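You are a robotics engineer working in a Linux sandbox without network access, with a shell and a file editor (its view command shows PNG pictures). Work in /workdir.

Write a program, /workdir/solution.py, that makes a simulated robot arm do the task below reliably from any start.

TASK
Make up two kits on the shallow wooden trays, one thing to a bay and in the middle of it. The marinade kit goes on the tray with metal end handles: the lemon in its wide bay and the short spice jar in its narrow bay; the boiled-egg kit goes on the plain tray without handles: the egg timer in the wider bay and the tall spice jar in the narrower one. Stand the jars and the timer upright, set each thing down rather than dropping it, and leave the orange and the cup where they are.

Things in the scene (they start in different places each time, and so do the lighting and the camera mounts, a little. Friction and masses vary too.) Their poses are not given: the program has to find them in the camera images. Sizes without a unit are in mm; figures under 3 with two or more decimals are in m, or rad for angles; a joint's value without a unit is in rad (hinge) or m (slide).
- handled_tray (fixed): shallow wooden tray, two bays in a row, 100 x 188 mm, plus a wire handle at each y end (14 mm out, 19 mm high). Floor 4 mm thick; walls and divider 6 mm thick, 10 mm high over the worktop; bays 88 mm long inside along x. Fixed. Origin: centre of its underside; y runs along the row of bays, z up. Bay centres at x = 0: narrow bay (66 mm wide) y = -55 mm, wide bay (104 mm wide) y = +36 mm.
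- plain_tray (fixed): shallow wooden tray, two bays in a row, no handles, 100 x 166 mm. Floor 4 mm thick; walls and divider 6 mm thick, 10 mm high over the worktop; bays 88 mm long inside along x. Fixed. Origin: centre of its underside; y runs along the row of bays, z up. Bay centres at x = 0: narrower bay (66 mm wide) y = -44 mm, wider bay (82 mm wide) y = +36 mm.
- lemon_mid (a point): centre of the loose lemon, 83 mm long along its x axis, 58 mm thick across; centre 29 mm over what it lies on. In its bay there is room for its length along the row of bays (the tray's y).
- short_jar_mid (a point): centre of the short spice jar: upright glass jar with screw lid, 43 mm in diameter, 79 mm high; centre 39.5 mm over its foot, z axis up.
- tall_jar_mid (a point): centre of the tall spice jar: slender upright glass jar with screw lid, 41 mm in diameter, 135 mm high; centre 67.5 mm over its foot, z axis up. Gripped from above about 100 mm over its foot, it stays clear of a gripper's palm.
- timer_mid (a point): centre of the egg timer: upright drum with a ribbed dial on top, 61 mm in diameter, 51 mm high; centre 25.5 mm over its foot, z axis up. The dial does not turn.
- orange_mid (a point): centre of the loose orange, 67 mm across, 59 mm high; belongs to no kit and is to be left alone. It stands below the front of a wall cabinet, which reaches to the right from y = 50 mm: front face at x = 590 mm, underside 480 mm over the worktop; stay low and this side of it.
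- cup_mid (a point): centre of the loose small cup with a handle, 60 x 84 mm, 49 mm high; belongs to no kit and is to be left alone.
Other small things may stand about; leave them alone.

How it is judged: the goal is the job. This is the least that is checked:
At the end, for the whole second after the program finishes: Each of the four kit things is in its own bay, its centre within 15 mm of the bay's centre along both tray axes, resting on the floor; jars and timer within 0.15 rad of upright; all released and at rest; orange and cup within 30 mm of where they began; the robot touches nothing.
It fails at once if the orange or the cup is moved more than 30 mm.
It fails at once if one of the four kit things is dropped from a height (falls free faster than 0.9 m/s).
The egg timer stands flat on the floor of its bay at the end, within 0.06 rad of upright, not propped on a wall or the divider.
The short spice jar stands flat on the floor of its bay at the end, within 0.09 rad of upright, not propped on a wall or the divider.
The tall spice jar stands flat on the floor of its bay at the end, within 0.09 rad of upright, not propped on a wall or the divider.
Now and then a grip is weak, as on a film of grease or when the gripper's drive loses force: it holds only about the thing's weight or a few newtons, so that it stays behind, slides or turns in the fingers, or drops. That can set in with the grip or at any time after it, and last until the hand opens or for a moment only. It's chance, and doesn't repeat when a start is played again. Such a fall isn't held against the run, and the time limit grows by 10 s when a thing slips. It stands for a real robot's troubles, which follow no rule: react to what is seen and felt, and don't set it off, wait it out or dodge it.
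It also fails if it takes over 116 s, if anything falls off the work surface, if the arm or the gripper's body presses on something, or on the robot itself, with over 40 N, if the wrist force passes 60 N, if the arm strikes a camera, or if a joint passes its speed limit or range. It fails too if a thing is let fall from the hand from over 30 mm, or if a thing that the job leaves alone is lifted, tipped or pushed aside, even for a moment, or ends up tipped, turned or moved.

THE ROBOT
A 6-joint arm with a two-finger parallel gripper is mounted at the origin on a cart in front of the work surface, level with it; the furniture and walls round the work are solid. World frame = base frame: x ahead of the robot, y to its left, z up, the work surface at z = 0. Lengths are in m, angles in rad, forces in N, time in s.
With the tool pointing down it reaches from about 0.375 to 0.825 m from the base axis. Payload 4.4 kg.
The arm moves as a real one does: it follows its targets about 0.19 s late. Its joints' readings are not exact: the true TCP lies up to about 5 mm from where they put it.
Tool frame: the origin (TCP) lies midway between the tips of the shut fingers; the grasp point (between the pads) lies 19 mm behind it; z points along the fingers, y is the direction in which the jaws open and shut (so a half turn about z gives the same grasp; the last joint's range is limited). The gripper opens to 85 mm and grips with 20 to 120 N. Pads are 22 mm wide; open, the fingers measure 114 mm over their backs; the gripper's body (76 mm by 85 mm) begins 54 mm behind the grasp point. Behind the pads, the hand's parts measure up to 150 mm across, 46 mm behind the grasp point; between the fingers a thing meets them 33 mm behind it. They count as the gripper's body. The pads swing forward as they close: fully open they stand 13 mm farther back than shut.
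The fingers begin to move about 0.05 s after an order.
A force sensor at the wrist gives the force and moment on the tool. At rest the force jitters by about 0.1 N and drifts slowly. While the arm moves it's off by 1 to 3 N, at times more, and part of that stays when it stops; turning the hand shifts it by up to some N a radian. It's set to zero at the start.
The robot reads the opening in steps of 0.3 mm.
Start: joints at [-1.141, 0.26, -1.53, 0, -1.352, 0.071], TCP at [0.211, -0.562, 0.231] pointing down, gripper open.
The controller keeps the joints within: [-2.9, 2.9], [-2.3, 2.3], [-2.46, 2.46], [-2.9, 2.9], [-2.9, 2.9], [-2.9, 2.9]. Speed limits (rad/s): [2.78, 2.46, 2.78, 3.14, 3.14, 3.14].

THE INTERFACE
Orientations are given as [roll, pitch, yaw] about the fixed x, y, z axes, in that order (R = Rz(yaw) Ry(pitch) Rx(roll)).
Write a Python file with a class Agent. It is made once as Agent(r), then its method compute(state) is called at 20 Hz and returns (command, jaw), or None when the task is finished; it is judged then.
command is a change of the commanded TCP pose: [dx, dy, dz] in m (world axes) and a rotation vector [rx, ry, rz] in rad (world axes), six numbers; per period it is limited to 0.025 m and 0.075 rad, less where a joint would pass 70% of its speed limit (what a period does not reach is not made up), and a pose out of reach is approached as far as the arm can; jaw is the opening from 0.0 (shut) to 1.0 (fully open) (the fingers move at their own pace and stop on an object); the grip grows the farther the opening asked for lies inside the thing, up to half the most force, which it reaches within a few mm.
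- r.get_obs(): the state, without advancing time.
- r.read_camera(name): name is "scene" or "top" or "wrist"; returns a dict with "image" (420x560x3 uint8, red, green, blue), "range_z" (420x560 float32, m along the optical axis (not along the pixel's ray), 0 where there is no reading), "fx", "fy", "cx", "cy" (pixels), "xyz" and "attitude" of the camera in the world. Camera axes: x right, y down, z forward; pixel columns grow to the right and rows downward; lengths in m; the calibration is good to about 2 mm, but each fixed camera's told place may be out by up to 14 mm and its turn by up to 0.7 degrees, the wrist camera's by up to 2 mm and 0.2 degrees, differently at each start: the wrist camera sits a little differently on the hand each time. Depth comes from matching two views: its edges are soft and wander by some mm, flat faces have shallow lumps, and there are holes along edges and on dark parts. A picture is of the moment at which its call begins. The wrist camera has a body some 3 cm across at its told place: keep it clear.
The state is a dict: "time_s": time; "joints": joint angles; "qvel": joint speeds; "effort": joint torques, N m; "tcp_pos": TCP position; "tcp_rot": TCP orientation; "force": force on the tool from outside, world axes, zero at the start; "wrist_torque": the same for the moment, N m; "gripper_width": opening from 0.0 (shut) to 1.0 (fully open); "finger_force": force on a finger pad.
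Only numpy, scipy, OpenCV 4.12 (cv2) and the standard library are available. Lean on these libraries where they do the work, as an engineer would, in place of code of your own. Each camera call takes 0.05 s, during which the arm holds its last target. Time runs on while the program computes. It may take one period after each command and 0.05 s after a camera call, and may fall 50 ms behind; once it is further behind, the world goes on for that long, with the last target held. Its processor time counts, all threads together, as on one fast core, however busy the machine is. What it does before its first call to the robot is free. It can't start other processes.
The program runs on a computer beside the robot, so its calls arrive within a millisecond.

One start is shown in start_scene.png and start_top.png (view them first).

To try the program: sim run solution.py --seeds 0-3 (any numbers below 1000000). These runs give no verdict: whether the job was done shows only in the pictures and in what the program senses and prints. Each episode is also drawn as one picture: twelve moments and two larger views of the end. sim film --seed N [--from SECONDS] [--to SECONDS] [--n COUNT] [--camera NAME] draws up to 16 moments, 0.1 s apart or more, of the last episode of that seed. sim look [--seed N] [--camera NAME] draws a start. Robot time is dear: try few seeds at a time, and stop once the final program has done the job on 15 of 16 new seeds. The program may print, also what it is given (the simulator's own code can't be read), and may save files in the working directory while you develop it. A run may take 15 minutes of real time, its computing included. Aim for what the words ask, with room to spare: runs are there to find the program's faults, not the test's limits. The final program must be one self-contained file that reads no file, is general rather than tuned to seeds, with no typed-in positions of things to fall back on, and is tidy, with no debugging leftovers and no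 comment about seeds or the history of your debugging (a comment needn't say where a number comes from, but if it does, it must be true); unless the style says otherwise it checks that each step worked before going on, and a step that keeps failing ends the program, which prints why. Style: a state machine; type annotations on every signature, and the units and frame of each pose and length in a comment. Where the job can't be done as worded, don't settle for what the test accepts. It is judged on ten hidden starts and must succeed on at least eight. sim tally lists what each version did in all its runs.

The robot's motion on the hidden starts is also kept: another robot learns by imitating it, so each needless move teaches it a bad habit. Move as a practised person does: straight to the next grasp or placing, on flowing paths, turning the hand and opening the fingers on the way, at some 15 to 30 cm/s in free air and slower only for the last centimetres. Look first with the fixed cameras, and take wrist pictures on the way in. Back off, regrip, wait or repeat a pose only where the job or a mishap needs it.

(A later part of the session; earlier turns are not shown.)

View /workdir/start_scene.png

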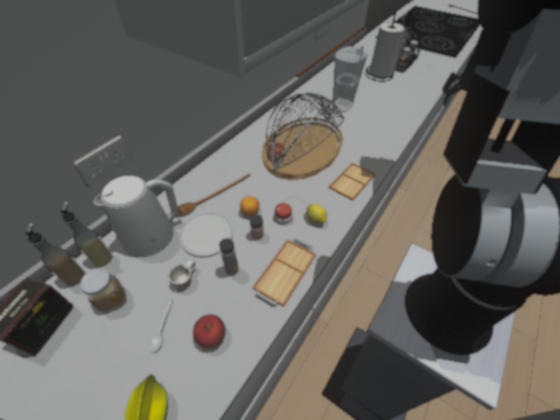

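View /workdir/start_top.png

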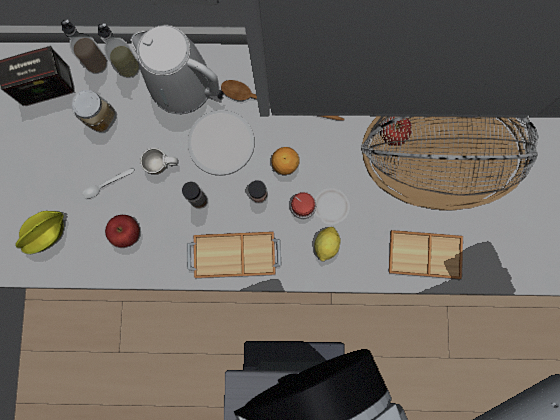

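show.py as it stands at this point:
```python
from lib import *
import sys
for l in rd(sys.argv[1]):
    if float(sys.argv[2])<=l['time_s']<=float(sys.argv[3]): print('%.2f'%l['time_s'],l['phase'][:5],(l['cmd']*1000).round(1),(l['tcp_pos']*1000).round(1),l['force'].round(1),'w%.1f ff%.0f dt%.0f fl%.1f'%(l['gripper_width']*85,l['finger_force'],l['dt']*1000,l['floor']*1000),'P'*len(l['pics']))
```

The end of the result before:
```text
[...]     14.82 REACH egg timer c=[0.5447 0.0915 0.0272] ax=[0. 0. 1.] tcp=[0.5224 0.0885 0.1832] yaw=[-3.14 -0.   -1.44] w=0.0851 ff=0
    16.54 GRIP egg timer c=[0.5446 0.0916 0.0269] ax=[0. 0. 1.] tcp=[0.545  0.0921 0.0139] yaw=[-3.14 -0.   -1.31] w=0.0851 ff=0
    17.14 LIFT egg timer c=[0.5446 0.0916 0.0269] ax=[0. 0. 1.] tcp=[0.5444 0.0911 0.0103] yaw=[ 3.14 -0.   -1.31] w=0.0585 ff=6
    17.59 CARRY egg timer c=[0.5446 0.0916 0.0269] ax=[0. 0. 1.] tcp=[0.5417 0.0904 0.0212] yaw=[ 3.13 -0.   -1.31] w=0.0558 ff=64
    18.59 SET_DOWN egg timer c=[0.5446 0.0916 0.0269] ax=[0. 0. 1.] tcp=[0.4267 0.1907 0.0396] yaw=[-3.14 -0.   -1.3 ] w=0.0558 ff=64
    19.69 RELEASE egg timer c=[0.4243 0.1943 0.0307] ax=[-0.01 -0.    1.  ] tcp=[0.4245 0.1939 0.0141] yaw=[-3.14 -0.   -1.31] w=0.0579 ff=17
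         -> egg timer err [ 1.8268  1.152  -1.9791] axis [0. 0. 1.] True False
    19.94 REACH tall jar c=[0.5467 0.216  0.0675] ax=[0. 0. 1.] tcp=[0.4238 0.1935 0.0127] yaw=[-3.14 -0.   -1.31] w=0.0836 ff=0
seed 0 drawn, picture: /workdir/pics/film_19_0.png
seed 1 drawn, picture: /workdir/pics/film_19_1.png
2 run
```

```bash
cd /workdir; python3 show.py 63557 5.9 7.0;python3 show.py 63557 11.8 13.1; echo; python3 show.py 42434 5.5 6.2; python3 show.py 42434 11.2 12.0;  python3 show.py 42434 16.4 20
```

View /workdir/pics/film_19_0.png

```text
5.93 CARRY [ 435.  -310.   105.7] [ 436.8 -302.4  127.9] [-0.5 -0.4 -0.7] w39.7 ff60 dt1 fl3.3 
5.98 SET_D [ 435.1 -310.   103.4] [ 436.  -305.9  123.1] [-0.9 -0.1 -1. ] w39.7 ff60 dt2 fl3.3 
6.03 SET_D [ 435.1 -310.   102. ] [ 435.8 -307.8  118.5] [-1.3 -0.1 -1.6] w39.7 ff60 dt1 fl3.3 
6.08 SET_D [ 435.1 -310.   102. ] [ 436.2 -309.   114.3] [-1.4  0.6 -2.3] w39.7 ff60 dt1 fl3.3 
6.13 SET_D [ 435.1 -310.   102. ] [ 436.8 -309.6  110.9] [-1.6 -0.1 -2.1] w39.7 ff60 dt1 fl3.3 
6.18 SET_D [ 435.1 -310.   102. ] [ 437.4 -310.   108.4] [-1.2  0.1 -1.6] w40.0 ff39 dt2 fl3.3 
6.23 SET_D [ 435.2 -310.   101.2] [ 437.9 -310.3  106.7] [-1.5 -0.1 -2. ] w40.9 ff5 dt2 fl3.3 
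6.28 SET_D [ 435.2 -310.   100.4] [ 438.3 -310.5  105.9] [-1.6  0.3 -2. ] w40.9 ff4 dt2 fl3.3 
6.33 SET_D [ 435.2 -310.    99.6] [ 438.6 -310.8  105.7] [-1.2  0.3 -1.4] w40.9 ff5 dt1 fl3.3 
6.38 SET_D [ 435.2 -310.    98.8] [ 438.4 -310.9  105.2] [-1.   0.2 -1.4] w40.9 ff5 dt1 fl3.3 
6.43 SET_D [ 435.2 -310.    98. ] [ 437.8 -310.9  104.5] [-1.4  0.2 -1.6] w40.6 ff7 dt1 fl3.3 
6.48 SET_D [ 435.2 -310.    97.2] [ 437.3 -310.9  103.7] [-1.6  0.2 -1.5] w40.6 ff7 dt1 fl3.3 
6.53 SET_D [ 435.2 -310.    96.4] [ 436.8 -310.8  102.9] [-1.6 -0.1 -1.5] w40.6 ff7 dt1 fl3.3 
6.58 SET_D [ 435.2 -310.    95.6] [ 436.5 -310.8  101.9] [-1.5  0.2 -1.6] w40.6 ff7 dt1 fl3.3 
6.63 SET_D [ 435.2 -310.    94.8] [ 436.2 -310.7  100.9] [-1.4  0.4 -1.5] w40.6 ff7 dt1 fl3.3 
6.68 RELEA [ 435.2 -310.   100.7] [ 436.1 -310.7   99.7] [0.3 1.7 6.6] w40.6 ff8 dt3 fl3.3 
6.73 RELEA [ 435.2 -310.   100.7] [ 436.4 -310.8   98.8] [ 2.2  2.2 11.9] w40.6 ff7 dt1 fl3.3 
6.78 RELEA [ 435.2 -310.   100.7] [ 436.1 -310.7   98. ] [-1.3  0.1  0.3] w46.6 ff0 dt1 fl3.3 
6.83 RELEA [ 435.2 -310.   100.7] [ 436.  -310.6   97.7] [-1.6  0.4 -0.1] w53.7 ff0 dt2 fl3.3 
6.88 RELEA [ 435.2 -310.   100.7] [ 436.  -310.6   97.7] [-1.5  0.4 -0.1] w61.2 ff0 dt0 fl3.3 
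6.93 REACH [ 435.2 -310.   102. ] [ 436.  -310.6   97.7] [-1.5  0.4 -0.1] w68.1 ff0 dt129 fl3.3 P
11.84 CARRY [428.3 170.6  32. ] [428.4 155.4  53.9] [ -6.6 -12.3  -0.8] w54.0 ff63 dt2 fl2.7 
11.89 CARRY [428.4 170.6  28.5] [427.9 161.9  49.7] [ -5.9 -12.4  -1.7] w54.0 ff63 dt1 fl2.7 
11.94 SET_D [428.4 170.7  25.7] [427.7 166.1  45. ] [ -5.2 -11.9  -1.4] w54.0 ff63 dt2 fl2.7 
11.99 SET_D [428.5 170.8  24. ] [427.3 168.1  40.1] [ -5.8 -11.9  -1.4] w54.0 ff63 dt0 fl2.7 
12.04 SET_D [428.5 170.8  24. ] [427.1 168.8  35.4] [ -6.4 -12.3  -2. ] w54.0 ff63 dt1 fl2.7 
12.09 SET_D [428.5 170.8  24. ] [427.  168.9  31.3] [ -5.5 -12.4  -1.7] w54.0 ff63 dt2 fl2.7 
12.14 SET_D [428.5 170.8  24. ] [427.  168.9  28.1] [ -5.6 -12.7  -2. ] w54.3 ff52 dt2 fl2.7 
12.19 SET_D [428.5 170.8  24. ] [427.  168.9  25.9] [ -6.  -12.7  -1.9] w55.2 ff30 dt1 fl2.7 
12.24 SET_D [428.5 170.8  24. ] [427.2 168.9  24.7] [ -6.1 -12.3  -1.6] w55.2 ff29 dt1 fl2.7 
12.29 SET_D [428.5 170.8  23.2] [427.6 169.2  24.4] [ -6.2 -12.3  -1.5] w55.5 ff23 dt1 fl2.7 
12.34 SET_D [428.5 170.9  22.4] [428.  169.4  24.4] [ -6.1 -12.1  -1. ] w55.5 ff23 dt1 fl2.7 
12.39 SET_D [428.5 170.9  21.6] [428.3 169.5  24.4] [ -6.3 -12.3  -1.3] w55.8 ff19 dt2 fl2.7 
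12.44 SET_D [428.5 170.9  20.8] [428.7 169.7  24.4] [ -6.3 -12.2  -1.2] w55.8 ff19 dt2 fl2.7 
12.49 SET_D [428.5 170.9  20. ] [429.1 169.9  24.4] [ -5.9 -12.1  -1.2] w55.8 ff17 dt1 fl2.7 
12.54 SET_D [428.5 170.9  19.2] [429.6 170.3  24.5] [ -5.8 -12.3  -1.2] w55.8 ff17 dt1 fl2.7 
12.59 SET_D [428.5 170.9  18.4] [430.  170.7  24.4] [ -5.9 -12.2  -1.3] w55.8 ff15 dt1 fl2.7 
12.64 SET_D [428.5 170.9  17.6] [430.3 171.1  24. ] [ -6.  -12.2  -1. ] w55.8 ff15 dt2 fl2.7 
12.69 RELEA [428.5 170.9  24.4] [430.3 171.2  23.4] [ -5.4 -16.3  24.4] w56.1 ff16 dt3 fl2.7 
12.74 RELEA [428.5 170.9  24.4] [430.4 171.3  22.6] [ -6.2 -14.3  25. ] w56.1 ff17 dt1 fl2.7 
12.79 RELEA [428.5 170.9  24.4] [430.  171.2  21.8] [ -5.6 -11.9   0.2] w61.8 ff0 dt1 fl2.7 
12.84 RELEA [428.5 170.9  24.4] [429.9 171.2  21.7] [ -5.6 -12.2   0.2] w69.0 ff0 dt1 fl2.7 
12.89 RELEA [428.5 170.9  24.4] [429.9 171.2  21.7] [ -5.7 -12.4   0. ] w75.5 ff0 dt3 fl2.7 
12.94 REACH [428.5 170.9  25.7] [429.9 171.2  21.7] [ -5.1 -12.2  -0.1] w82.1 ff0 dt126 fl2.7 P
13.10 SEARC [428.5 170.9  25.7] [428.2 170.4  22.4] [ -5.7 -12.2  -0.2] w85.1 ff0 dt3 fl2.7 

5.50 CARRY [ 422.7 -339.7   54.5] [ 423.1 -325.1   72.2] [ 0.8 -0.8 -1.6] w41.8 ff61 dt3 fl3.1 
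5.55 CARRY [ 422.9 -339.6   51. ] [ 422.  -329.8   68.7] [ 1.5 -0.4 -1.3] w41.8 ff61 dt1 fl3.1 
5.60 SET_D [ 423.  -339.5   48.1] [ 421.3 -333.    64.9] [ 0.1  0.9 -2.3] w41.8 ff61 dt1 fl3.1 
5.65 SET_D [ 423.1 -339.4   46.4] [ 421.5 -335.6   60.9] [ 1.3  0.1 -2.7] w41.8 ff61 dt1 fl3.1 
5.70 SET_D [ 423.1 -339.4   46.4] [ 421.6 -336.9   57. ] [ 0.4 -0.  -2.4] w41.8 ff61 dt2 fl3.1 
5.75 SET_D [ 423.1 -339.4   46.4] [ 421.8 -337.3   53.7] [ 0.8  1.3 -2.4] w41.8 ff61 dt2 fl3.1 
5.80 SET_D [ 423.1 -339.4   46.4] [ 422.2 -337.6   51.1] [ 0.9  0.6 -2.4] w42.1 ff36 dt1 fl3.1 
5.85 SET_D [ 423.2 -339.4   45.6] [ 422.5 -337.8   49.4] [ 1.2  0.9 -1.4] w43.0 ff1 dt1 fl3.1 
5.90 SET_D [ 423.2 -339.4   44.8] [ 422.7 -338.    48.4] [-0.8  0.4  0.5] w43.0 ff1 dt2 fl3.1 
5.95 RELEA [ 423.2 -339.4   49. ] [ 422.9 -338.3   48. ] [-1.2  1.3  2.3] w42.7 ff2 dt3 fl3.1 
6.00 RELEA [ 423.2 -339.4   49. ] [ 423.2 -338.7   47.9] [-1.1  1.3  2.3] w42.7 ff2 dt2 fl3.1 
6.05 RELEA [ 423.2 -339.4   49. ] [ 423.3 -339.1   47.9] [0.8 0.5 0.4] w48.7 ff0 dt1 fl3.1 
6.10 RELEA [ 423.2 -339.4   49. ] [ 423.2 -339.2   47.9] [0.6 0.8 0.2] w55.8 ff0 dt0 fl3.1 
6.15 RELEA [ 423.2 -339.4   49. ] [ 423.1 -339.4   47.9] [ 0.4  0.9 -0.2] w63.0 ff0 dt1 fl3.1 
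6.20 REACH [ 423.2 -339.4   50.3] [ 423.4 -339.7   48.2] [0.2 1.  0. ] w70.2 ff0 dt136 fl3.2 P
11.28 CARRY [ 411. -249.   31.] [ 423.7 -237.8   54.4] [-1.1 -0.6 -0.7] w53.7 ff63 dt1 fl3.1 
11.32 CARRY [ 411.1 -248.9   27.5] [ 421.4 -242.8   52.2] [-1.4 -0.1 -0.6] w53.7 ff63 dt2 fl3.1 
11.38 CARRY [ 411.1 -248.9   25. ] [ 419.6 -246.1   48.7] [-0.6 -0.8 -0.2] w53.7 ff63 dt1 fl3.1 
11.43 SET_D [ 411.2 -248.8   23.4] [ 417.8 -247.6   44.1] [-0.8 -1.1 -1.5] w53.7 ff63 dt2 fl3.1 
11.47 SET_D [ 411.2 -248.8   23.4] [ 415.9 -248.    38.6] [-0.4 -1.1 -1.9] w53.7 ff63 dt2 fl3.1 
11.53 SET_D [ 411.2 -248.8   23.4] [ 413.9 -247.6   33.1] [-0.7 -1.4 -1.9] w53.7 ff63 dt2 fl3.1 
11.57 SET_D [ 411.2 -248.8   23.4] [ 412.1 -246.9   28.2] [-1.2 -0.5 -1.8] w53.7 ff63 dt1 fl3.1 
11.62 SET_D [ 411.2 -248.8   23.4] [ 410.7 -246.3   24.5] [-1.2 -0.7 -2. ] w54.0 ff54 dt2 fl3.1 
11.68 RELEA [ 411.2 -248.8   23.5] [ 410.  -246.2   22.5] [-4.1  5.8 37.3] w54.9 ff33 dt3 fl3.1 
11.72 RELEA [ 411.2 -248.8   23.5] [ 409.9 -246.2   22. ] [-3.9  6.6 38.8] w54.9 ff33 dt1 fl3.1 
11.78 RELEA [ 411.2 -248.8   23.5] [ 410.3 -246.4   21.9] [-0.  -0.7  0.9] w60.9 ff0 dt1 fl3.1 
11.82 RELEA [ 411.2 -248.8   23.5] [ 410.5 -246.6   21.8] [-0.7 -0.6  0.1] w67.8 ff0 dt1 fl3.1 
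11.88 RELEA [ 411.2 -248.8   23.5] [ 410.6 -246.8   21.8] [-1.  -0.6  0.1] w74.6 ff0 dt1 fl3.1 
11.93 REACH [ 411.2 -248.8   24.8] [ 410.6 -247.    21.8] [-0.8 -0.6  0. ] w81.2 ff0 dt117 fl2.9 P
16.44 REACH [544.6  91.6  10. ] [543.4  92.4  14.9] [-0.3  0.1 -0.1] w85.1 ff0 dt1 fl3.1 
16.49 REACH [544.6  91.6  10. ] [544.3  92.2  14.1] [-0.4 -0.1 -0.3] w85.1 ff0 dt1 fl3.1 
16.54 GRIP [544.6  91.6  10. ] [545.   92.1  13.9] [-0.5 -0.1 -0.1] w85.1 ff0 dt1 fl3.1 
16.59 GRIP [544.6  91.6  10. ] [545.5  91.9  13.8] [-0.4  0.   0.1] w85.1 ff0 dt1 fl3.1 
16.64 GRIP [544.6  91.6  10. ] [545.9  91.9  13.8] [-0.2 -0.   0.2] w79.4 ff0 dt1 fl3.1 
16.69 GRIP [544.6  91.6  10. ] [546.1  91.8  13.8] [-0.3 -0.1  0.4] w72.9 ff0 dt1 fl3.1 
16.74 GRIP [544.6  91.6  10. ] [546.   91.7  13.4] [-0.4  0.1  0.3] w66.0 ff0 dt1 fl3.1 
16.79 GRIP [544.6  91.6  10. ] [545.8  91.6  12.9] [-0.6 -0.2  0.2] w62.1 ff0 dt1 fl3.1 
16.84 GRIP [544.6  91.6  10. ] [545.5  91.4  12.3] [-0.2  0.  -0.1] w62.1 ff0 dt1 fl3.1 
16.89 GRIP [544.6  91.6  10. ] [545.2  91.3  11.6] [-0.1 -0.1  0. ] w61.5 ff0 dt1 fl3.1 
16.94 GRIP [544.6  91.6  10. ] [544.9  91.2  11.1] [-0.2 -0.1  0.3] w60.9 ff0 dt1 fl3.1 
16.99 GRIP [544.6  91.6  10. ] [544.6  91.2  10.7] [-0.5 -0.2  0.2] w60.3 ff0 dt1 fl3.1 
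17.04 GRIP [544.6  91.6  10. ] [544.5  91.1  10.4] [-0.4 -0.3  0. ] w59.7 ff0 dt1 fl3.1 
17.09 GRIP [544.6  91.6  10. ] [544.4  91.1  10.3] [-1.5 -0.5  1.3] w59.1 ff1 dt1 fl3.1 
17.14 LIFT [544.6  91.6  11.2] [544.4  91.1  10.3] [-4.  -0.6  9.3] w58.5 ff6 dt52 fl3.1 
17.19 LIFT [544.6  91.6  13.3] [544.4  91.1  10.3] [-6.3 -0.7 17. ] w58.2 ff14 dt2 fl3.1 
17.24 LIFT [544.6  91.6  17. ] [544.4  91.1  10.3] [-6.3 -0.8 17. ] w58.2 ff14 dt2 fl3.1 
17.29 LIFT [544.6  91.6  21. ] [544.4  91.1  10.3] [-6.3 -0.9 17.1] w58.2 ff14 dt1 fl3.1 
17.34 LIFT [544.6  91.6  25. ] [544.4  91.1  10.3] [-6.4 -0.9 17. ] w58.2 ff14 dt1 fl3.1 
17.39 LIFT [544.6  91.6  29. ] [544.4  91.1  10.5] [-4.8 -1.1  6.7] w58.2 ff14 dt1 fl3.1 
17.44 LIFT [544.6  91.6  33. ] [543.9  90.9  11.3] [ 0.2  0.  -1.3] w57.9 ff14 dt1 fl3.1 
17.49 LIFT [544.5  91.7  36.6] [542.3  90.5  13.1] [-0.1 -0.4 -1.8] w57.9 ff14 dt3 fl3.1 
17.54 LIFT [543.7  92.4  39.2] [541.3  90.3  16.4] [-0.6  0.5 -1.8] w57.9 ff14 dt1 fl3.1 
17.59 CARRY [537.3  97.7  43.4] [541.7  90.4  21.2] [-0.6  0.2 -1.7] w55.8 ff64 dt17 fl3.1 P
17.69 CARRY [531.9 102.2  44.7] [544.5  91.1  32.5] [ 0.1  0.6 -0.7] w55.8 ff64 dt1 fl3.1 
17.74 CARRY [525.2 107.7  45.8] [545.7  91.4  37.5] [-0.8  0.8 -1.4] w55.8 ff64 dt1 fl3.1 
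17.79 CARRY [517.2 114.3  46.8] [546.7  92.4  42.4] [ 0.5 -1.1 -0.9] w55.8 ff64 dt1 fl3.1 
17.84 CARRY [508.  122.   47.6] [546.4  95.2  46.6] [ 1.3 -0.5 -0.1] w55.8 ff64 dt1 fl3.1 
17.89 CARRY [489.6 137.3  48.4] [542.9  99.6  49. ] [1.9 0.  0.3] w55.8 ff64 dt18 fl3.1 P
17.99 CARRY [477.  147.8  48.4] [526.3 110.9  49.4] [ 0.1  0.  -0.8] w55.8 ff64 dt1 fl3.1 
18.04 CARRY [466.6 156.4  48. ] [516.4 116.7  48.8] [ 0.4 -0.  -1.4] w55.8 ff64 dt1 fl3.1 
18.09 CARRY [456.5 164.8  47.2] [505.6 123.7  48.5] [ 1.5 -1.3 -1.1] w55.8 ff64 dt1 fl3.1 
18.14 CARRY [447.4 172.3  45.9] [493.9 132.   48.5] [ 0.4 -0.  -1.1] w55.8 ff64 dt1 fl3.1 
18.19 CARRY [433.4 184.   42.1] [482.  140.9  48.8] [ 0.   0.  -0.1] w55.8 ff64 dt16 fl3.0 P
18.29 CARRY [428.4 188.1  39.6] [461.7 158.4  49.5] [-0.7  0.7 -1.5] w55.8 ff64 dt1 fl3.0 
18.34 CARRY [425.1 190.9  36.6] [453.6 165.5  49.7] [ 0.2  0.3 -0.4] w55.8 ff64 dt1 fl3.0 
18.39 CARRY [423.3 192.4  33.3] [446.5 172.5  49.3] [ 0.7  0.  -0.7] w55.8 ff64 dt2 fl3.0 
18.44 CARRY [422.8 192.8  29.5] [439.7 178.8  47.9] [-0.6  0.7  0. ] w55.8 ff64 dt0 fl3.0 
18.49 CARRY [422.8 192.8  25.9] [433.6 184.   45.6] [-1.8  0.8 -0.2] w55.8 ff64 dt1 fl3.0 
18.54 CARRY [422.8 192.8  22.4] [429.2 188.   42.7] [-1.6  0.3 -0.2] w55.8 ff64 dt2 fl3.0 
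18.59 SET_D [422.8 192.8  19.5] [426.7 190.7  39.6] [-1.1  0.8 -1.3] w55.8 ff64 dt2 fl3.0 
18.64 SET_D [422.8 192.8  17.8] [425.6 192.3  36.5] [-0.5 -0.1 -0.5] w55.8 ff64 dt1 fl3.0 
18.69 SET_D [422.8 192.8  17.8] [425.3 193.   33. ] [-0.2 -0.2 -0.3] w55.8 ff64 dt1 fl3.0 
18.74 SET_D [422.8 192.8  17.8] [425. 193.  29.] [-0.5 -0.3 -0.6] w55.8 ff64 dt2 fl3.0 
18.79 SET_D [422.8 192.8  17.8] [424.3 192.6  24.8] [-0.4  0.4 -0.6] w56.1 ff55 dt1 fl3.0 
18.84 SET_D [422.8 192.8  17.8] [423.1 191.9  21. ] [-0.4  0.2 -1.1] w57.0 ff34 dt2 fl3.0 
18.89 SET_D [422.8 192.8  17.8] [422.  191.3  18.1] [-0.8 -0.4 -1. ] w57.0 ff34 dt1 fl3.0 
18.94 SET_D [422.8 192.8  17.8] [421.3 190.9  16.4] [-0.4 -0.6 -1.6] w57.3 ff26 dt1 fl3.0 
18.99 SET_D [422.8 192.8  17.8] [421.1 190.8  15.9] [-0.3 -0.4 -1.1] w57.3 ff26 dt2 fl3.0 
19.04 SET_D [422.8 192.8  17. ] [421.2 190.8  15.8] [-0.1 -0.6 -1.1] w57.6 ff21 dt1 fl3.0 
19.09 SET_D [422.8 192.8  16.2] [421.3 191.1  15.8] [-0.1 -0.4 -1.1] w57.6 ff21 dt1 fl3.0 
19.14 SET_D [422.8 192.8  15.4] [421.3 191.4  15.8] [-0.2 -0.5 -1.1] w57.9 ff18 dt1 fl3.0 
19.19 SET_D [422.8 192.8  14.6] [421.5 191.7  15.8] [-0.3 -0.3 -1. ] w57.9 ff18 dt1 fl3.0 
19.24 SET_D [422.8 192.8  13.8] [421.7 192.   15.7] [ 0.  -0.2 -0.9] w57.9 ff16 dt1 fl3.0 
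19.29 SET_D [422.8 192.8  13. ] [422.  192.3  15.6] [ 0.1 -0.1 -1.4] w57.9 ff16 dt1 fl3.0 
19.34 SET_D [422.8 192.8  12.2] [422.3 192.6  15.5] [-0.1 -0.1 -1.2] w57.9 ff16 dt1 fl3.0 
19.39 SET_D [422.8 192.8  11.4] [422.7 192.8  15.4] [ 0.2 -0.5 -1.3] w57.9 ff16 dt2 fl3.0 
19.44 SET_D [422.8 192.8  10.6] [423.1 193.   15.3] [-0.1 -0.4 -1.1] w57.9 ff16 dt1 fl3.0 
19.49 SET_D [422.8 192.8   9.9] [423.5 193.3  15.3] [-0.2 -0.4 -1. ] w57.9 ff16 dt2 fl3.0 
19.54 SET_D [422.8 192.8   9.9] [423.9 193.5  15.2] [-0.4 -0.6 -1.2] w57.9 ff16 dt1 fl3.0 
19.59 SET_D [422.8 192.8   9.9] [424.3 193.8  15.1] [-0.4 -0.4 -1. ] w57.9 ff16 dt1 fl3.0 
19.64 SET_D [422.8 192.8   9.9] [424.5 193.9  14.7] [-0.6 -0.3 -0.7] w57.9 ff16 dt1 fl3.0 
19.69 RELEA [422.8 192.8  15.1] [424.5 193.9  14.1] [-0.   0.9 12.9] w57.9 ff17 dt2 fl3.0 
19.74 RELEA [422.8 192.8  15.1] [424.6 193.9  13.4] [ 2.9  1.  24.7] w57.9 ff17 dt1 fl3.0 
19.79 RELEA [422.8 192.8  15.1] [424.2 193.7  12.8] [0.5 0.  0.6] w63.9 ff0 dt1 fl3.0 
19.84 RELEA [422.8 192.8  15.1] [424.1 193.6  12.7] [-0.1 -0.3  0.2] w70.8 ff0 dt1 fl3.0 
19.89 RELEA [422.8 192.8  15.1] [424.1 193.6  12.7] [-0.3 -0.2 -0.2] w77.3 ff0 dt2 fl3.0 
19.94 REACH [422.8 192.8  16.4] [423.8 193.5  12.7] [-0.1 -0.2  0.2] w83.6 ff0 dt94 fl2.9 P
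```

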